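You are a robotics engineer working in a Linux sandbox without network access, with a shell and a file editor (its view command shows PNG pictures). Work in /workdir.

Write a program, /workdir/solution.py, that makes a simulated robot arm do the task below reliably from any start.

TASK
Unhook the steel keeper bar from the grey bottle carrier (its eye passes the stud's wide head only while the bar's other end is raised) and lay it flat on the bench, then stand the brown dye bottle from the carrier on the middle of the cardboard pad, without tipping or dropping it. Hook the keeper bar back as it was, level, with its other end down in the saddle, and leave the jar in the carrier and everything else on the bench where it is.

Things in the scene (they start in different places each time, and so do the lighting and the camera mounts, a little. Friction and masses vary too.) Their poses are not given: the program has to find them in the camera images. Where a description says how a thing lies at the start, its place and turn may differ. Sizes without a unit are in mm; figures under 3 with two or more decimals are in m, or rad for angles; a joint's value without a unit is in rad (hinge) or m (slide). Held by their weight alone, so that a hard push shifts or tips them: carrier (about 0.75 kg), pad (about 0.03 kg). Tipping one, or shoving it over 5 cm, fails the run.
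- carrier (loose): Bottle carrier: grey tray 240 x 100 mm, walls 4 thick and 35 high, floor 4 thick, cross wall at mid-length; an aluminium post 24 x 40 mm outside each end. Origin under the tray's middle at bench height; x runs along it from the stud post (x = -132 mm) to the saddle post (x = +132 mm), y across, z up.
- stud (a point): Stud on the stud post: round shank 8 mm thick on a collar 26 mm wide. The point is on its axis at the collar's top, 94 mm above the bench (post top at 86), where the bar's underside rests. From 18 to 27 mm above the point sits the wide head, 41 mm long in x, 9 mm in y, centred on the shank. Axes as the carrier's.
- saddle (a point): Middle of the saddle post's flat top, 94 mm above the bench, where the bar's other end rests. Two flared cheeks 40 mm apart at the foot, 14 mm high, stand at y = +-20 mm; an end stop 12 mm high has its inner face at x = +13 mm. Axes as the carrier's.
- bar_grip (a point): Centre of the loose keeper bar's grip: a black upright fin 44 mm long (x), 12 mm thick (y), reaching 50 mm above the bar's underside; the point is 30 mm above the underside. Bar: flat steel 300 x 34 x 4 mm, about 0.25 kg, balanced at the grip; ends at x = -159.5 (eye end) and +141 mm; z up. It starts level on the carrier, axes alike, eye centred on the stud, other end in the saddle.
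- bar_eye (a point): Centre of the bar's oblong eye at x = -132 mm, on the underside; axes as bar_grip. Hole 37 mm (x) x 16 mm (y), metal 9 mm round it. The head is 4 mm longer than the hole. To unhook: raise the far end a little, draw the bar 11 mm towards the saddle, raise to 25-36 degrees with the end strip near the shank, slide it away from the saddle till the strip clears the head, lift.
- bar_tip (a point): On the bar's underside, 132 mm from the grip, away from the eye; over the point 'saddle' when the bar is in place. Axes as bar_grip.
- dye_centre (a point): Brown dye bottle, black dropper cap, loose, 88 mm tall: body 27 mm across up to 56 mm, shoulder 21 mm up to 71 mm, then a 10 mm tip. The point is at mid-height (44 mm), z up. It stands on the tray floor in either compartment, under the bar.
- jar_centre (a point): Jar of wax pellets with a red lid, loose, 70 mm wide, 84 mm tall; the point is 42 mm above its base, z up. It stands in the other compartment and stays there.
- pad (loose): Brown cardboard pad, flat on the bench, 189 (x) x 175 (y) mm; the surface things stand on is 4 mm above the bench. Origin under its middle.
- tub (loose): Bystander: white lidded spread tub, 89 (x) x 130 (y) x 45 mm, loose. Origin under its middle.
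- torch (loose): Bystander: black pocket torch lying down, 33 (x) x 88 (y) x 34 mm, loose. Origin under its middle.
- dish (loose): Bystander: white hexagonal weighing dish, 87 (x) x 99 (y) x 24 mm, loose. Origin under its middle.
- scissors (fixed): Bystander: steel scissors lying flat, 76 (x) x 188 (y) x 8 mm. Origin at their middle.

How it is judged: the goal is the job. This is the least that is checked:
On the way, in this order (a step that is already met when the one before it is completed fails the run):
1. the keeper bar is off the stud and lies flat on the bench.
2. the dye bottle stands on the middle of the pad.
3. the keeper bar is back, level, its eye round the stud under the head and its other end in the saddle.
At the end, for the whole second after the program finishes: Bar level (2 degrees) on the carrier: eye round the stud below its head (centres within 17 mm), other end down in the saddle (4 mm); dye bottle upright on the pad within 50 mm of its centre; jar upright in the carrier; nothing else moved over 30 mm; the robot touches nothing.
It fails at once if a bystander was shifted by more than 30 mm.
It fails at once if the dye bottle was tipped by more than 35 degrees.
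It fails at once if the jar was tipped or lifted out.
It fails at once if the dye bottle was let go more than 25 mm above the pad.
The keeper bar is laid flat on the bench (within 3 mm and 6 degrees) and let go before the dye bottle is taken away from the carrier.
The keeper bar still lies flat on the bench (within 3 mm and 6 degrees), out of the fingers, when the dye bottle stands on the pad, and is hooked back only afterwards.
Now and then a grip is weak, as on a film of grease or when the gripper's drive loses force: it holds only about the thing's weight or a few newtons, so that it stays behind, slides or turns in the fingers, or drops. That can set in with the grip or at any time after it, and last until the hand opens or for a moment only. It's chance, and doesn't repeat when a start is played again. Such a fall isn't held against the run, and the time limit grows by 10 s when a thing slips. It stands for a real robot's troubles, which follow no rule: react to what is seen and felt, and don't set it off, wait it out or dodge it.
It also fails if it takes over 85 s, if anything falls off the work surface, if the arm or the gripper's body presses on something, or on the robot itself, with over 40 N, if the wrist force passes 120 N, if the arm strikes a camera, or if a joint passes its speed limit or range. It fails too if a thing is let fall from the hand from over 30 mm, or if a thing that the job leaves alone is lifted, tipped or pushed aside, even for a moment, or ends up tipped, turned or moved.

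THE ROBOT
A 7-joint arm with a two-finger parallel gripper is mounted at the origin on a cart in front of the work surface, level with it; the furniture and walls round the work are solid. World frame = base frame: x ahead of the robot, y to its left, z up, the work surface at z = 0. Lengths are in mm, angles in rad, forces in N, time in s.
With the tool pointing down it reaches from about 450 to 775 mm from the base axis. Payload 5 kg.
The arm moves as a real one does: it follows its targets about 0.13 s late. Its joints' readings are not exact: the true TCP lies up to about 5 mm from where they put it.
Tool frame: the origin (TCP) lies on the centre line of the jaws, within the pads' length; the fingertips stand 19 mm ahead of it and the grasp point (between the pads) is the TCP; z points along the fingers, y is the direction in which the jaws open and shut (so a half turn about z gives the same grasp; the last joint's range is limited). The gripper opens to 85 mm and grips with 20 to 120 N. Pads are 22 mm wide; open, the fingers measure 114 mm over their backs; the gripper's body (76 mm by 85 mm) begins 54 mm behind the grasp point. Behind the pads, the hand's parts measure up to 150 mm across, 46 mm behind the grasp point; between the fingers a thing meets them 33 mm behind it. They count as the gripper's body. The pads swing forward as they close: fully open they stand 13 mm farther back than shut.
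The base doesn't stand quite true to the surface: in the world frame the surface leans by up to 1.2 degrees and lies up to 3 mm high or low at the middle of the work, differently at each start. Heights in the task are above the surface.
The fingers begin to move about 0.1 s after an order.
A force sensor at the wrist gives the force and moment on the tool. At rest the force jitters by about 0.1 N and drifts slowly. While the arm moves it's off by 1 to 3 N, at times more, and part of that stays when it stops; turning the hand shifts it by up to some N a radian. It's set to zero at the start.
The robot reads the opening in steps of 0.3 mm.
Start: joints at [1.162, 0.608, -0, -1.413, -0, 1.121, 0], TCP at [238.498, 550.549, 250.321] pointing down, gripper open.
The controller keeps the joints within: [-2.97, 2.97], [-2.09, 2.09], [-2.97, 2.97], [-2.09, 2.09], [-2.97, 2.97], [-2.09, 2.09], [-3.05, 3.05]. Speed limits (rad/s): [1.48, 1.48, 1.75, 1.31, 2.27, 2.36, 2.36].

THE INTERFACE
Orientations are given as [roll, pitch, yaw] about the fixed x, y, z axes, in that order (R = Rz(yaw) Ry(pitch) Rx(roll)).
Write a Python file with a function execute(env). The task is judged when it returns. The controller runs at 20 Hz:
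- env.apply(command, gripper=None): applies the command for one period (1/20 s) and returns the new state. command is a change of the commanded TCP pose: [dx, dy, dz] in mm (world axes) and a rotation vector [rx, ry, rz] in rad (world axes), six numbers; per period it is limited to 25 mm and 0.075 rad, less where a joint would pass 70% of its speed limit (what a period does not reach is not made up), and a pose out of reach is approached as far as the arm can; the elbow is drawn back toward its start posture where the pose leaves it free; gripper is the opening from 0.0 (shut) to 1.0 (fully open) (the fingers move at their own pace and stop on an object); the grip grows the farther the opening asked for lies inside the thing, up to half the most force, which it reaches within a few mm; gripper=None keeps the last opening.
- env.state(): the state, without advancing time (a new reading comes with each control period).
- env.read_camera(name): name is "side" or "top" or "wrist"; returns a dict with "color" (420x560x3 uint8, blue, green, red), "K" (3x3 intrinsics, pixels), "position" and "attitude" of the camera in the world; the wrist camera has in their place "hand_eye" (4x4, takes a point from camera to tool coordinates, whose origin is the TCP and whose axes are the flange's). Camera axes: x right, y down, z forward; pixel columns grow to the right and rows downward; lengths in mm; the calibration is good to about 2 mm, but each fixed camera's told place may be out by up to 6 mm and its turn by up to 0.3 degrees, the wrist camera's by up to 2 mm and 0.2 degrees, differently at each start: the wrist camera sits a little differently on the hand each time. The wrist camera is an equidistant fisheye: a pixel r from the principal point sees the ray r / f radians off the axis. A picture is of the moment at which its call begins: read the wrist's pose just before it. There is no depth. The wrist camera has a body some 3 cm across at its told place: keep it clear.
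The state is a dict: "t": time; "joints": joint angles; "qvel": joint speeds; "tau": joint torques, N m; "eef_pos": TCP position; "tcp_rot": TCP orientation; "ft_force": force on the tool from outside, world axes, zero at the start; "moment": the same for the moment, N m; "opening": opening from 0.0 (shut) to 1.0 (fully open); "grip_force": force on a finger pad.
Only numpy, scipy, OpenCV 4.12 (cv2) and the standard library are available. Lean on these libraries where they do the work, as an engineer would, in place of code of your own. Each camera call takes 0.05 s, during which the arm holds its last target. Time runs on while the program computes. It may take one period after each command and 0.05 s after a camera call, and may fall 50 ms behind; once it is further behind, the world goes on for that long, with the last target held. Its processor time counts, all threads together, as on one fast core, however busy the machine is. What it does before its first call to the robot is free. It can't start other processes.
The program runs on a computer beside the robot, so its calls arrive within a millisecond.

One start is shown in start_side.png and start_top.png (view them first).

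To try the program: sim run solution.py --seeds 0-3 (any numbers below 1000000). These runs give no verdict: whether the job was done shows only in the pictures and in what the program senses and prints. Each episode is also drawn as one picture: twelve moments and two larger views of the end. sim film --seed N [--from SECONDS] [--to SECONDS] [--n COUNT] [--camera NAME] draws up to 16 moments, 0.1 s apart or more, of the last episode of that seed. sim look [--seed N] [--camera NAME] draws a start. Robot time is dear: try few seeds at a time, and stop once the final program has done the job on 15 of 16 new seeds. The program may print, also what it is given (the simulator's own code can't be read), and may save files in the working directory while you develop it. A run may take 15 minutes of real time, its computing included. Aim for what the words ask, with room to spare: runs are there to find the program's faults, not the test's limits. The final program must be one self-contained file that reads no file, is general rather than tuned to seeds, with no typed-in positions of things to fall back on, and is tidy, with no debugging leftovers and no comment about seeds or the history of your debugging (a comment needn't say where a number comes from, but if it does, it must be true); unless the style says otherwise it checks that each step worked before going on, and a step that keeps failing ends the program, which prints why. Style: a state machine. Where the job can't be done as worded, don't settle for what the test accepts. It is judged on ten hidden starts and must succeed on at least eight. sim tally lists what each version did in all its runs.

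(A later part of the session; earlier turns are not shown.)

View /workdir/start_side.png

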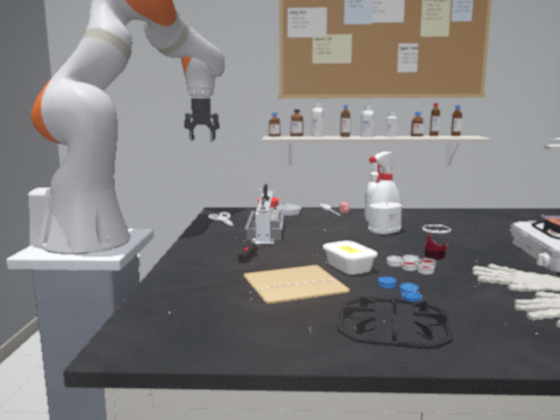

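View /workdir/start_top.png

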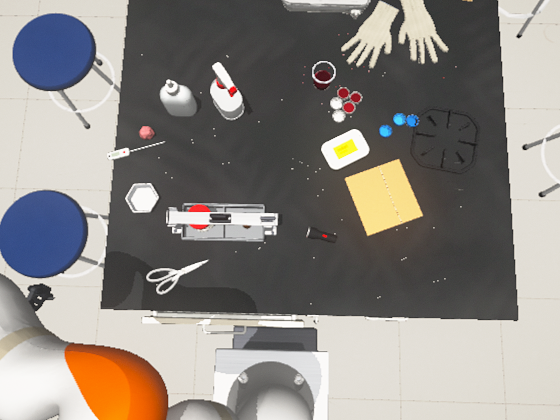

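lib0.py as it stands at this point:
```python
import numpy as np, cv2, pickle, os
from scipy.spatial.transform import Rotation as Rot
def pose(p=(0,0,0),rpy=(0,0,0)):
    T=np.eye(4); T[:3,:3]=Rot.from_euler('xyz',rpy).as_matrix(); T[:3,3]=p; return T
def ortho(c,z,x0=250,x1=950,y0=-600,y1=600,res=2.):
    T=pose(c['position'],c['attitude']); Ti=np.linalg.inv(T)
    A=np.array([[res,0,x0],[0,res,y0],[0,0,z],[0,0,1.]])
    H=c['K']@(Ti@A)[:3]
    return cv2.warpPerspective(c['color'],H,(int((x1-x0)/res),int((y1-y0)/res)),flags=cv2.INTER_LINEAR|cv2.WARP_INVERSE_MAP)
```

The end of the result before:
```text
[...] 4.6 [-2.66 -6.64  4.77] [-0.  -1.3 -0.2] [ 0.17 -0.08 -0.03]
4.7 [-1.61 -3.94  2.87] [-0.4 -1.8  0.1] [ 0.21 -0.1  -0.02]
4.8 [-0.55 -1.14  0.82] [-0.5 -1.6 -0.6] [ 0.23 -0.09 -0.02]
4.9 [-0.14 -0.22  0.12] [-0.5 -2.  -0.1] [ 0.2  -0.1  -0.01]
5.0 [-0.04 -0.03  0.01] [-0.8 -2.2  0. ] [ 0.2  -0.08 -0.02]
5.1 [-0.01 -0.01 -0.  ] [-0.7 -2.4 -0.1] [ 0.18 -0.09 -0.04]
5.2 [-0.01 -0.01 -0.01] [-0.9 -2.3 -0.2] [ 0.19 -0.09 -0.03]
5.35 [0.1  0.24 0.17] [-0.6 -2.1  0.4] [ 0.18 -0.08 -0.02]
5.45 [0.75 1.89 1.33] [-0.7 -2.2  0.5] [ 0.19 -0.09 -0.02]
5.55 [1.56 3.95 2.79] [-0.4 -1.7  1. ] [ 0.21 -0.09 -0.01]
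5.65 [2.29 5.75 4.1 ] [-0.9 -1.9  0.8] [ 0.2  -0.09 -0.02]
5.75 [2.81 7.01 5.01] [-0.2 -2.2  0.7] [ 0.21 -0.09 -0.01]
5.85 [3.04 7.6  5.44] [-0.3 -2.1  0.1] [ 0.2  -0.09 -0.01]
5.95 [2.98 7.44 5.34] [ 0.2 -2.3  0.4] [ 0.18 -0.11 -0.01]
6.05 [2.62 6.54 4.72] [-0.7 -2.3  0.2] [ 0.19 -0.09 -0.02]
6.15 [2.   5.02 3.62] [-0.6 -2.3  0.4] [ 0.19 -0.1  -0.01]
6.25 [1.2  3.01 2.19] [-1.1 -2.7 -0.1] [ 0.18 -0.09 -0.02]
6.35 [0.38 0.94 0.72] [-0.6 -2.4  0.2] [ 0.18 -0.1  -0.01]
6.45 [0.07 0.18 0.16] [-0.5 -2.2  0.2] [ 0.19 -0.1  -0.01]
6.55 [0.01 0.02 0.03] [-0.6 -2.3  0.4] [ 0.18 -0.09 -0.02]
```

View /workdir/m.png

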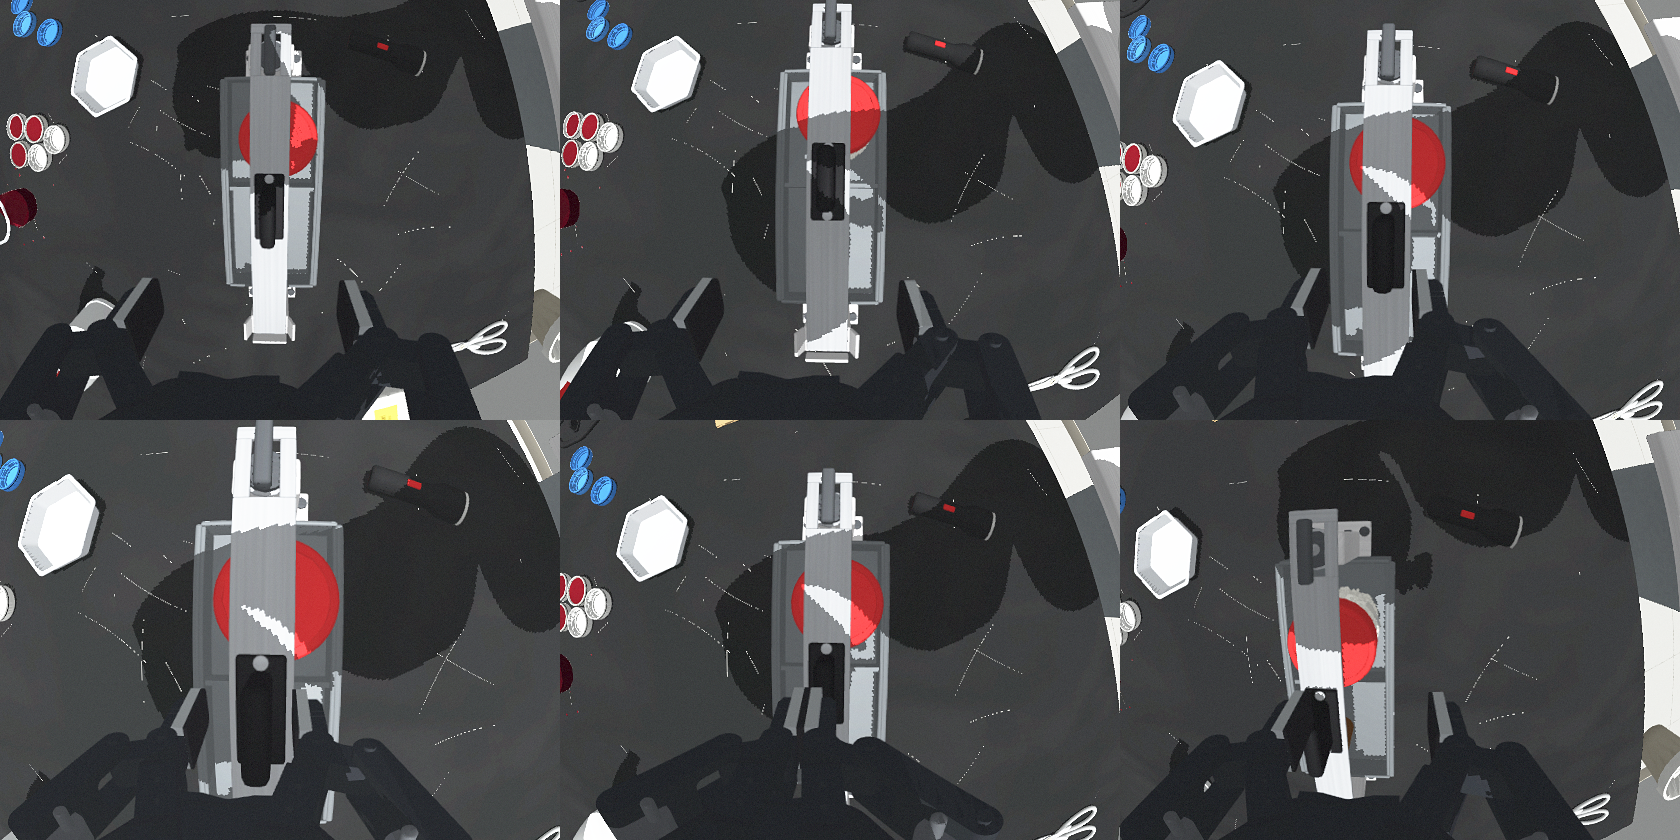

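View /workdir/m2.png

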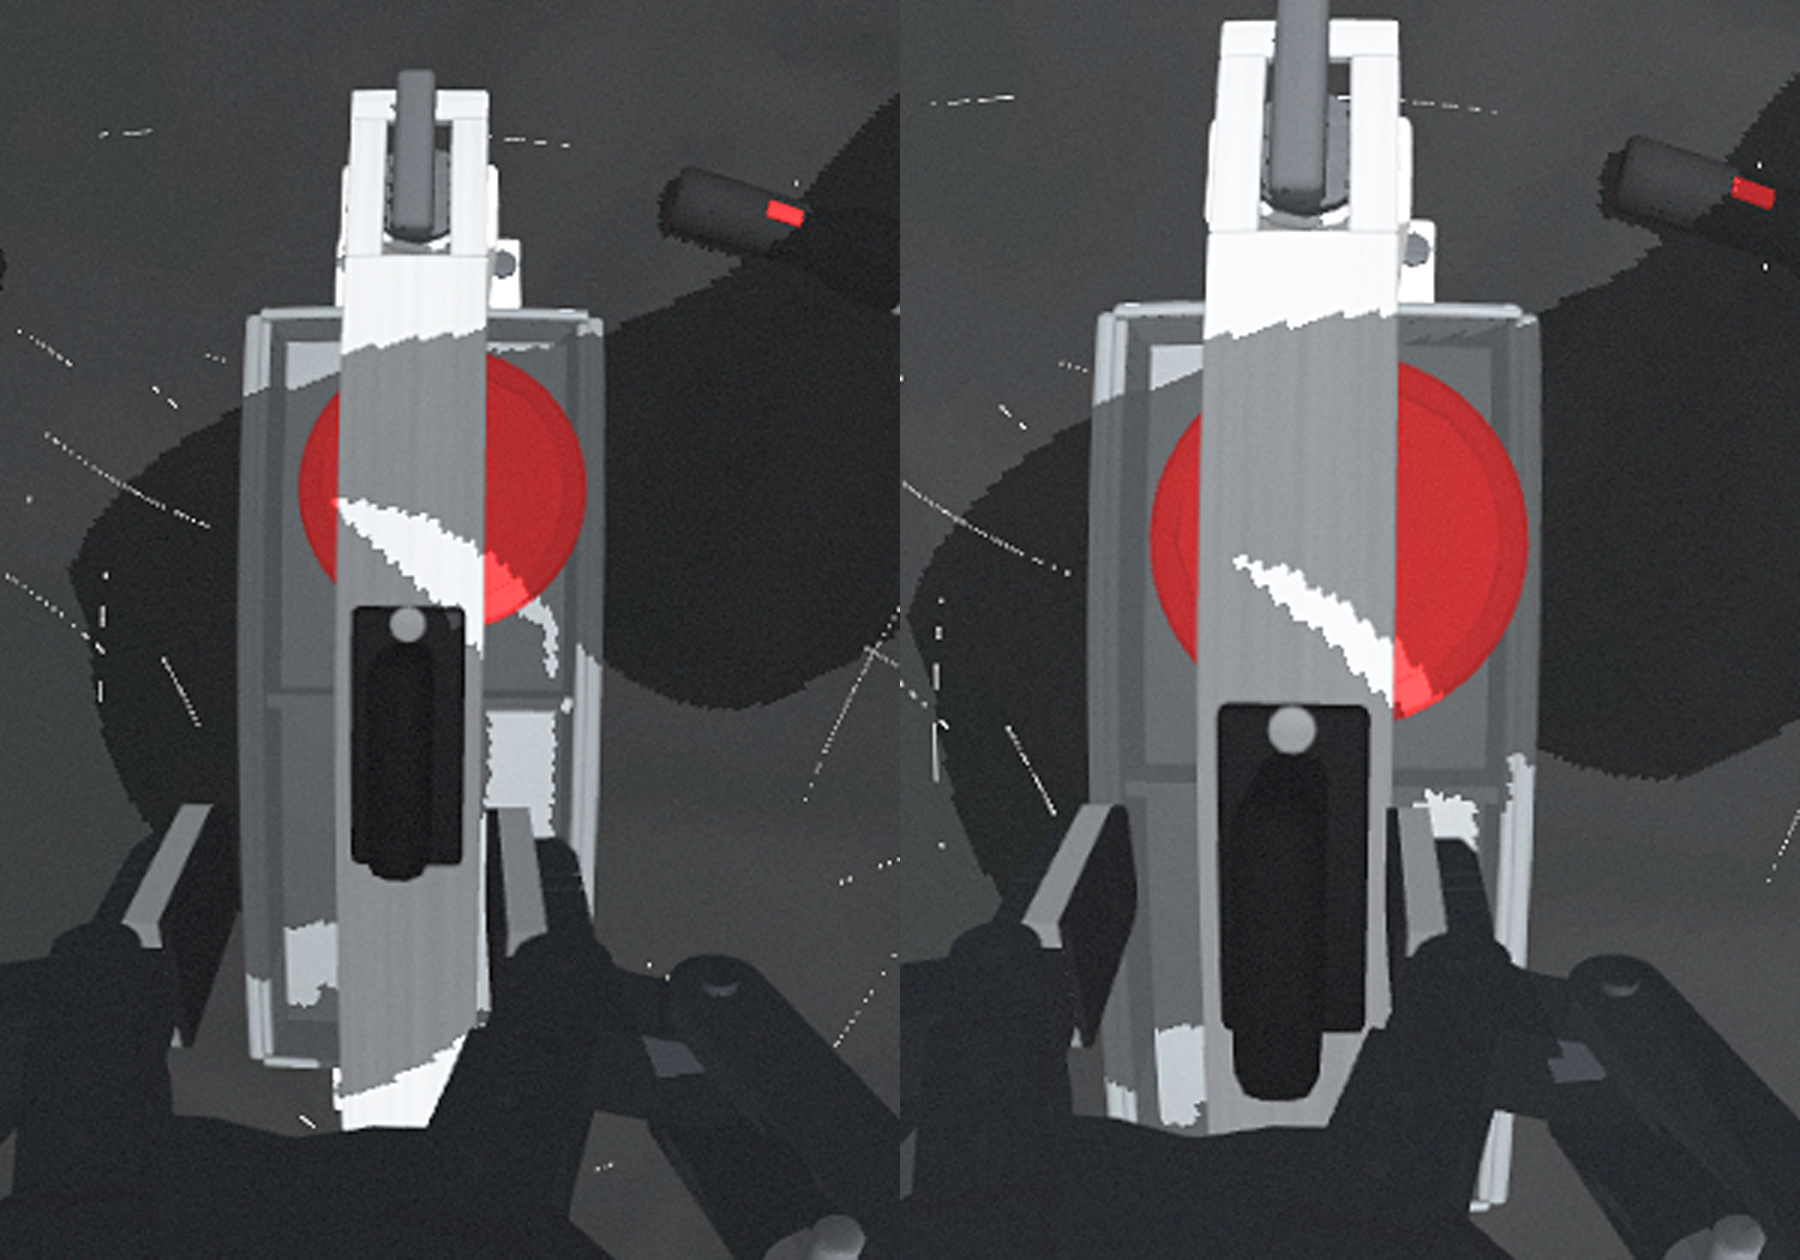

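```bash
cd /workdir; cat > path.py <<'E'
import numpy as np
from scipy import ndimage
# 2D clearance; config = eye centre (x,z) on the underside, theta
def rect(x0,x1,z0,z1,n=40):
    t=np.linspace(0,1,n)
    return np.vstack([np.c_[x0+(x1-x0)*t,0*t+z0],np.c_[x0+(x1-x0)*t,0*t+z1],np.c_[0*t+x0,z0+(z1-z0)*t],np.c_[0*t+x1,z0+(z1-z0)*t]])
def sd(P,b):
    c=np.array([b[0]+b[1],b[2]+b[3]])/2; h=np.array([b[1]-b[0],b[3]-b[2]])/2
    q=np.abs(P-c)-h
    return np.linalg.norm(np.maximum(q,0),axis=-1)+np.minimum(q.max(-1),0)
OBS=[(-4,4,0,18),(-20.5,20.5,18,27),(-13,13,-8,0),(-12,12,-94,-8),(252,276,-94,0),(277,281,0,12),(30,230,-60,-6)]
BAR=[(-27.5,-18.5,0,4),(18.5,273,0,4)]
def corners(b): return np.array([[b[0],b[2]],[b[1],b[2]],[b[1],b[3]],[b[0],b[3]]])
def clear(x,z,th):
    x,z,th=np.broadcast_arrays(x,z,th); c,s=np.cos(th)[...,None],np.sin(th)[...,None]; x=x[...,None]; z=z[...,None]
    d=np.full(th.shape,99.)
    P=np.vstack([corners(b) for b in BAR]+[[[18.5+k,2] for k in range(0,50,3)],[[-27.5+k,0] for k in range(0,10,3)]])
    W=np.stack([x+c*P[:,0]-s*P[:,1],z+s*P[:,0]+c*P[:,1]],-1)
    for o in OBS: d=np.minimum(d,sd(W,o).min(-1))
    P=np.vstack([corners(o) for o in OBS])
    W=np.stack([c*(P[:,0]-x)+s*(P[:,1]-z),-s*(P[:,0]-x)+c*(P[:,1]-z)],-1)
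    for b in BAR: d=np.minimum(d,sd(W,b).min(-1))
    # side rails against collar and post
    W=np.stack([c*(P[8:16,0]-x)+s*(P[8:16,1]-z),-s*(P[8:16,0]-x)+c*(P[8:16,1]-z)],-1)
    d=np.minimum(d,sd(W,(-27.5,273,0,4)).min(-1))
    return d
if __name__=='__main__':
    import cv2
    xs=np.arange(-20,25,.25); zs=np.arange(0,55,.25); X,Z=np.meshgrid(xs,zs); ims=[]
    for t in (10,20,25,30,35,40,45,50):
        D=clear(X,Z,np.radians(t)+0*X)
        best=0
        for lv in np.arange(.1,6,.1):
            L,n=ndimage.label(D>lv); a=set(L[(X>6)&(X<14)&(Z<22)&(Z>5)])-{0}
            if a & set(L[-1]): best=lv
        print(t,best)
        im=cv2.applyColorMap((np.clip(D,0,6)/6*255).astype(np.uint8),cv2.COLORMAP_JET); im[D<=0]=0
        im=cv2.resize(im[::-1],None,fx=2.4,fy=2.4,interpolation=cv2.INTER_NEAREST)
        for x in range(-20,25,5): cv2.line(im,(int((x+20)*9.6),0),(int((x+20)*9.6),600),(128,128,128) if x else (255,255,255))
        for z in range(0,55,5): cv2.line(im,(0,int((55-z)*9.6)),(600,int((55-z)*9.6)),(128,128,128) if z%10 else (255,255,255))
        cv2.putText(im,str(t),(5,30),0,1,(255,255,255),2); ims.append(im)
    cv2.imwrite('m.png',np.vstack([np.hstack(ims[:4]),np.hstack(ims[4:])]))
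E
python3 path.py
cat > t1.py <<'E'
from lib0 import *
L,S=pickle.load(open('d/p1.pkl','rb'))
B=pose((612,-18,94),(0,0,np.radians(68.5)))
def proj(T,c,P):
    C=np.linalg.inv(T@c['hand_eye']); q=P@C[:3,:3].T+C[:3,3]; r=np.hypot(q[...,0],q[...,1]); a=np.arctan2(r,q[...,2])/r
    return c['K'][0,0]*q[...,:2]*a[...,None]+c['K'][:2,2]
ims=[]
for T,c in S:
    X,Y=np.meshgrid(np.arange(-180,180,.2),np.arange(-25,25,.2)); P=np.stack([X,Y,0*X+4],-1)@B[:3,:3].T+B[:3,3]
    uv=proj(T,c,P).astype(np.float32); im=cv2.remap(c['color'],uv[...,0],uv[...,1],cv2.INTER_CUBIC); im=(255*(im/255.)**.6).astype(np.uint8)
    for x in range(0,1800,50): cv2.line(im,(x,0),(x,8 if x%250!=150 else 20),(0,255,0))
    ims.append(im)
cv2.imwrite('m2.png',np.vstack(ims))
E
python3 t1.py
```

View /workdir/m.png

View /workdir/m2.png

```text
10 0
20 0
25 1.4000000000000001
30 2.9000000000000004
35 4.3
40 3.9000000000000004
45 2.3000000000000003
50 0.6
```

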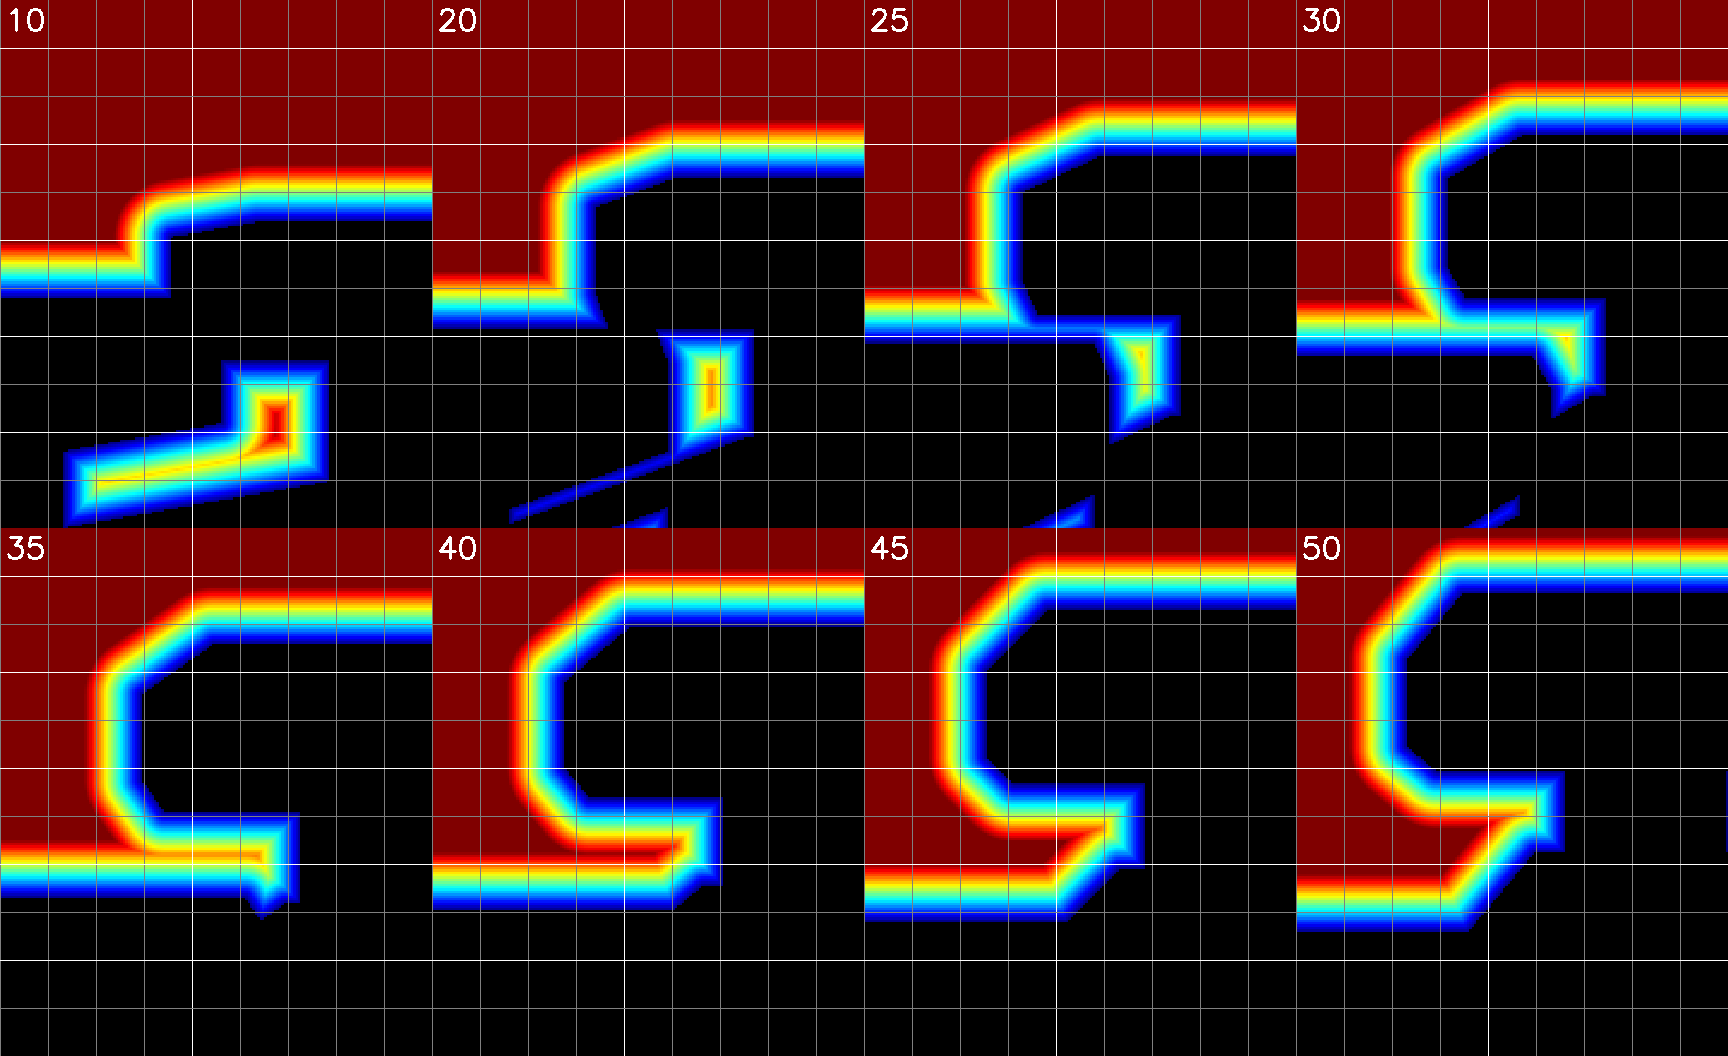

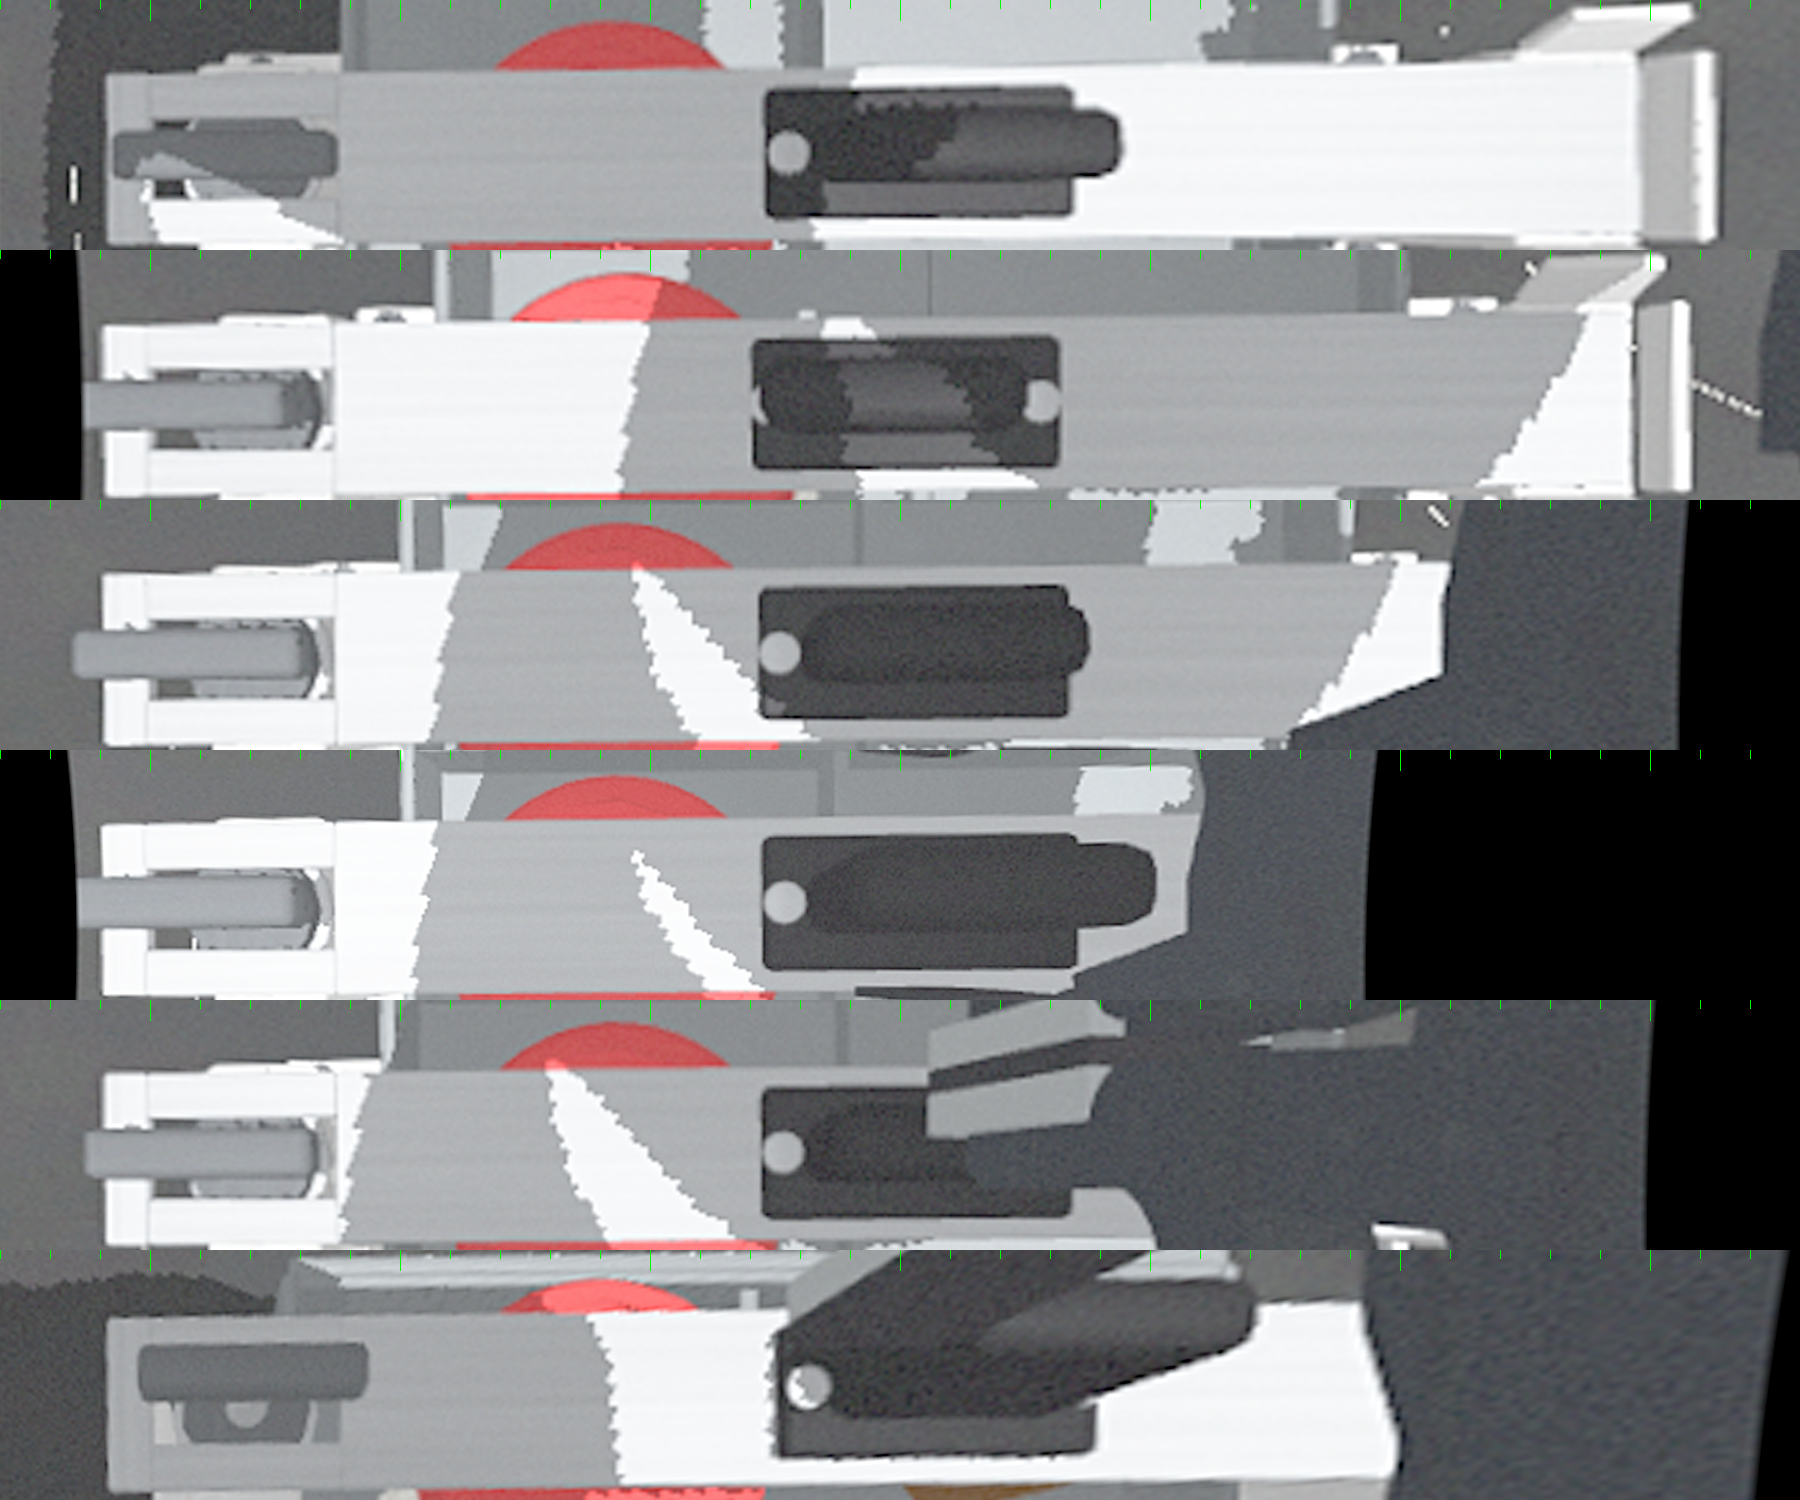

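```bash
cd /workdir; cat > vis.py <<'E'
import numpy as np, cv2
from scipy.optimize import least_squares
from scipy.spatial.transform import Rotation as Rot
from numpy.linalg import inv, norm

def pose(p=(0, 0, 0), rpy=(0, 0, 0)):
    T = np.eye(4)
    T[:3, :3] = Rot.from_euler('xyz', rpy).as_matrix()
    T[:3, 3] = p
    return T

def offset(v):
    T = np.eye(4)
    T[:3, :3] = cv2.Rodrigues(np.radians(v[3:]))[0]
    T[:3, 3] = v[:3]
    return T

def difference(A, B):
    D = inv(A) @ B
    return np.r_[D[:3, 3], np.degrees(Rot.from_matrix(D[:3, :3]).as_rotvec())]

def apply(T, P):
    return np.asarray(P, float) @ T[:3, :3].T + T[:3, 3]

def sample(image, uv):
    flat = uv.reshape(-1, uv.shape[-2], 2).astype(np.float32)
    out = cv2.remap(image, flat, None, cv2.INTER_LINEAR, borderMode=cv2.BORDER_REPLICATE)
    return out.reshape(uv.shape[:-1] + image.shape[2:])

def blocked(eye, P, boxes):
    if not len(boxes):
        return np.zeros(len(P), bool)
    B = np.asarray(boxes, float).reshape(-1, 1, 3, 2)
    t = (B - eye[:, None]) / (P - eye + 1e-9)[..., None]
    enter, leave = t.min(-1).max(-1), t.max(-1).min(-1)
    return ((enter < leave) & (enter < 0.995) & (leave > 0)).any(0)

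class View:
    def __init__(self, shot, tcp=None, gap=85.):
        self.color, self.K, self.tcp, self.gap = shot['color'], shot['K'], tcp, gap
        self.pose = pose(shot['position'], shot['attitude']) if tcp is None else tcp @ shot['hand_eye']
        self.from_world = inv(self.pose)
        self.grey = self.color[..., 1].astype(np.float32)
    def project(self, P):
        q = apply(self.from_world, P)
        if self.tcp is None:
            scale = 1 / q[..., 2]
        else:
            r = np.hypot(q[..., 0], q[..., 1]) + 1e-9
            scale = np.arctan2(r, q[..., 2]) / r
        return self.K[0, 0] * q[..., :2] * scale[..., None] + self.K[:2, 2]
    def sees(self, P):
        uv = self.project(P)
        ok = ((uv > 3) & (uv < np.array(self.grey.shape[::-1]) - 4)).all(-1)
        if self.tcp is not None:
            h = self.gap / 2 - 1.5
            hand = [(-13, 13, h, h + 19, -25, 21), (-13, 13, -h - 19, -h, -25, 21),
                    (-22, 22, h-2, 80, -70, -10), (-22, 22, -80, -h+2, -70, -10), (-40, 40, -80, 80, -120, -48)]
            to_tool = inv(self.tcp)
            ok &= ~blocked(apply(to_tool, self.pose[:3, 3]), apply(to_tool, P), hand)
        return ok

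def outline(box, contrast, step, sides='xXyY', hole=False, trim=2.0):
    x0, x1, y0, y1, z0, z1 = box
    rows = []
    for side in sides:
        along_y = side in 'xX'
        lo, hi = (y0, y1) if along_y else (x0, x1)
        at = {'x': x0, 'X': x1, 'y': y0, 'Y': y1}[side]
        out = (1 if side.isupper() else -1) * (-1 if hole else 1)
        for s in np.linspace(lo + trim, hi - trim, max(3, int((hi - lo) / step))):
            rows.append((at, s, z0, z1, out, 0, contrast) if along_y else (s, at, z0, z1, 0, out, contrast))
    return np.array(rows, float)

class Model:
    def __init__(self, outlines, solids):
        self.rows, self.solids = np.vstack(outlines), solids
        self.group=np.concatenate([np.full(len(o),i) for i,o in enumerate(outlines)])
    def edges(self, view, T, extra=()):
        r = self.rows
        eye = apply(inv(T), view.pose[:3, 3])
        N = np.c_[r[:, 4:6], np.zeros(len(r))]
        facing = ((eye[:2] - r[:, :2]) * r[:, 4:6]).sum(1) > 0
        P = np.c_[r[:, :2], np.where(facing, r[:, 2], r[:, 3])]
        W = apply(T, P)
        ok = view.sees(W) & ~blocked(eye, P + 1.0 * N + (0, 0, 0.1), self.solids)
        for U, boxes in extra:
            ok &= ~blocked(apply(inv(U), view.pose[:3, 3]), apply(inv(U), W), boxes)
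        self.last=(self.group[ok],N[ok])
        P, N, W = P[ok], N[ok], W[ok]
        uv = view.project(W)
        t = view.project(apply(T, P + np.cross(N, (0, 0, 1)))) - uv
        t /= norm(t, axis=1, keepdims=True) + 1e-9
        n = t[:, ::-1] * (1, -1)
        n *= np.sign(((view.project(apply(T, P + N)) - uv) * n).sum(1))[:, None]
        return P, uv, n, r[ok, 6]

def edge_response(view, uv, n, contrast, reach):
    s = np.arange(-reach - 2, reach + 2.1, 0.5)
    line = uv[:, None] + s[:, None] * n[:, None]
    t = (n[:, ::-1] * (1, -1))[:, None]
    v = (sample(view.grey, line - t) + sample(view.grey, line) + sample(view.grey, line + t)) / 3
    drop = v[:, :-4] + v[:, 1:-3] - v[:, 3:-1] - v[:, 4:]
    level = v[:, :-4] + v[:, 1:-3] + v[:, 3:-1] + v[:, 4:]
    drop = np.where(contrast[:, None] == 0, np.abs(drop), drop * contrast[:, None])
    return s[2:-2], drop, drop / (level + 40)

def match(view, uv, n, contrast, reach):
    s, drop, rel = edge_response(view, uv, n, contrast, reach)
    mid = drop[:, 1:-1]
    peak = (mid >= drop[:, :-2]) & (mid > drop[:, 2:]) & (rel[:, 1:-1] > 0.035)
    merit = peak * np.minimum(rel[:, 1:-1], 0.15) * np.exp(-(s[1:-1] / reach) ** 2)
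    k, i = merit.argmax(1) + 1, np.arange(len(uv))
    a, b, c = drop[i, k - 1], drop[i, k], drop[i, k + 1]
    found = merit.max(1) > 0
    return s[k] + 0.25 * (a - c) / np.minimum(a - 2 * b + c, -1e-6) * found, found

def fit(model, views, T, sigma, reaches=(6, 4, 2.5, 2), extra=(), prior=None):
    prior = T if prior is None else prior
    sigma = np.asarray(sigma, float)
    x = difference(prior, T)
    for reach in reaches:
        sets, total = [], 0
        for view in views:
            P, uv, n, contrast = model.edges(view, prior @ offset(x), extra)
            if len(P):
                d, ok = match(view, uv, n, contrast, reach)
                sets.append((view, P[ok], n[ok], (uv[ok] * n[ok]).sum(1) + d[ok]))
                total += len(P)
        if not total:
            return T, 0.
        def gaps(x):
            U = prior @ offset(x)
            return np.concatenate([(v.project(apply(U, P)) * n).sum(1) - d for v, P, n, d in sets])
        scale = reach / 4
        def residuals(x):
            return np.r_[np.arcsinh(0*x[:0]), (lambda g: np.sign(g)*scale*np.sqrt(np.log1p((g/scale)**2)))(gaps(x)), x / sigma]
        x = least_squares(residuals, x, method='lm', max_nfev=40, xtol=1e-3, ftol=1e-3).x
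    return prior @ offset(x), (np.abs(gaps(x)) < 1).sum() / total

def draw(model,view,T,z=3,extra=()):
    im=cv2.resize(view.color,None,fx=z,fy=z,interpolation=cv2.INTER_CUBIC)
    P,uv,n,c=model.edges(view,T,extra)
    if len(P):
        d,ok=match(view,uv,n,c,2)
        for p,dd,o in zip(uv,d,ok):
            cv2.circle(im,tuple(((p+.5)*z-.5).round().astype(int)),2,(0,255,0) if o and abs(dd)<1 else (255,0,255),-1)
    return im
E
cat > t2.py <<'E'
from vis import *
import pickle,time
L,S=pickle.load(open('d/p1.pkl','rb'))
V=[View(c,T,g) for (T,c),g in zip(S,(85,85,42.5,42.5,0,57))]
B=pose((614,-14,94),(0,0,np.radians(68.)))
def mk(px=30,py=12.5,pz=7):
    STRIP=(-159.5,141,-17,17,0,4); PL=(-px,px,-py,py,4,pz); FIN=(-22,22,-6,6,4,50)
    return Model([outline(STRIP,1,6,'yY'),outline(STRIP,1,2,'x'),outline((-150.5,-113.5,-8,8,0,4),1,3,'yY',hole=True),outline(PL,-1,2,'xX'),outline(PL,-1,3,'yY')],[FIN,(-153,-111,-5,5,18,27),PL])
M=mk()
def report(M,V,T):
  for v in V:
    P,uv,n,c=M.edges(v,T); d,ok=match(v,uv,n,c,2.5); g,N=M.last
    mm=norm(apply(T,P)-v.pose[:3,3],axis=1)/325
    o=''
    for k in np.unique(g):
        for nn in ((1,0),(-1,0),(0,1),(0,-1)):
            m=(g==k)&(N[:,0]==nn[0])&(N[:,1]==nn[1])&ok
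            if m.sum()>1: o+=f' {k}{"Xx Yy"[(0 if nn[0]>0 else 1) if nn[0] else (3 if nn[1]>0 else 4)]}:{np.median(d[m]*mm[m]):5.2f}'
    print(o)
if __name__=='__main__':
  for pz in (6,7,8,9):
    M=mk(pz=pz)
    t=time.time();T,q=fit(M,V[:5],B,[20,20,20,3,3,5],(8,6,4,2.5,2,2)); print(pz,difference(B,T).round(2),q,time.time()-t)
    report(M,V,T)
  for v in V:
    U,q=fit(M,[v],T,[20,20,20,1,1,5]); print(difference(T,U).round(2),q)
  cv2.imwrite('m.png',np.hstack([draw(M,V[i],T)[:,600:1050] for i in (0,1,2,3)]))
E
python3 t2.py
```

View /workdir/m.png

```text
6 [-0.   -0.   -0.01  0.01 -0.01 -0.  ] 0.13704819277108435 0.17165374755859375
 0Y: 0.23 0y:-2.06 1x:-2.00 2y:-2.19 3x: 1.76 4Y:-0.49 4y:-1.29
 0Y: 0.65 0y: 1.40 2y:-2.56 3X:-2.33 3x: 1.27 4Y:-0.44
 0Y: 0.68 0y:-0.43 2y:-2.30 3x:-1.33 4Y:-0.61
 0Y: 0.96 2y:-1.54 4Y:-0.57
 0Y: 0.25 0y:-0.05 2y:-2.24 3x: 2.32 4Y:-0.82
 0y:-1.02 1x:-0.94 2y:-1.98 3x:-0.27
7 [-0.   -0.   -0.01  0.01 -0.01 -0.  ] 0.13704819277108435 0.16636109352111816
 0Y: 0.23 0y:-2.06 1x:-2.00 2y:-2.19 3x: 1.76 4Y:-0.49 4y:-1.41
 0Y: 0.65 0y: 1.40 2y:-2.56 3X:-2.39 3x: 1.17 4Y:-0.44
 0Y: 0.68 0y:-0.43 2y:-2.30 3x:-1.33 4Y:-0.61
 0Y: 0.96 2y:-1.55 4Y:-0.57
 0Y: 0.25 0y:-0.04 2y:-2.24 3x: 2.32 4Y:-0.83
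 0y:-1.02 1x:-0.94 2y:-1.99 3x:-0.27
8 [-0.   -0.   -0.01  0.01 -0.01 -0.  ] 0.13533834586466165 0.16669535636901855
 0Y: 0.23 0y:-2.06 1x:-2.00 2y:-2.19 3x: 1.76 4Y:-0.49 4y:-1.49
 0Y: 0.65 0y: 1.40 2y:-2.56 3X:-2.27 3x: 0.76 4Y:-0.44
 0Y: 0.68 0y:-0.43 2y:-2.30 3x:-1.33 4Y:-0.61
 0Y: 0.96 2y:-1.55 4Y:-0.57
 0Y: 0.25 0y:-0.04 2y:-2.24 3x: 2.32 4Y:-0.82
 0y:-1.02 1x:-0.94 2y:-1.98 3x:-0.27
9 [-0.   -0.   -0.01  0.01 -0.01 -0.  ] 0.1355421686746988 0.1687328815460205
 0Y: 0.23 0y:-2.06 1x:-2.00 2y:-2.19 3x: 1.76 4Y:-0.49 4y:-1.54
 0Y: 0.65 0y: 1.40 2y:-2.56 3X:-2.33 3x: 0.85 4Y:-0.44
 0Y: 0.68 0y:-0.43 2y:-2.30 3x:-1.33 4Y:-0.61
 0Y: 0.96 2y:-1.54 4Y:-0.57
 0Y: 0.25 0y:-0.05 2y:-2.24 3x: 2.32 4Y:-0.82
 0y:-0.24 1x:-0.94 2y:-1.98 3x:-0.27
[-0. -0. -0.  0. -0. -0.] 0.1901840490797546
[-0. -0.  0.  0. -0. -0.] 0.15476190476190477
[ 0. -0. -0.  0. -0. -0.] 0.15151515151515152
[ 0. -0.  0.  0.  0. -0.] 0.02
[-0.  0. -0. -0. -0. -0.] 0.09900990099009901
[ 0.  0.  0.  0. -0. -0.] 0.10975609756097561
```

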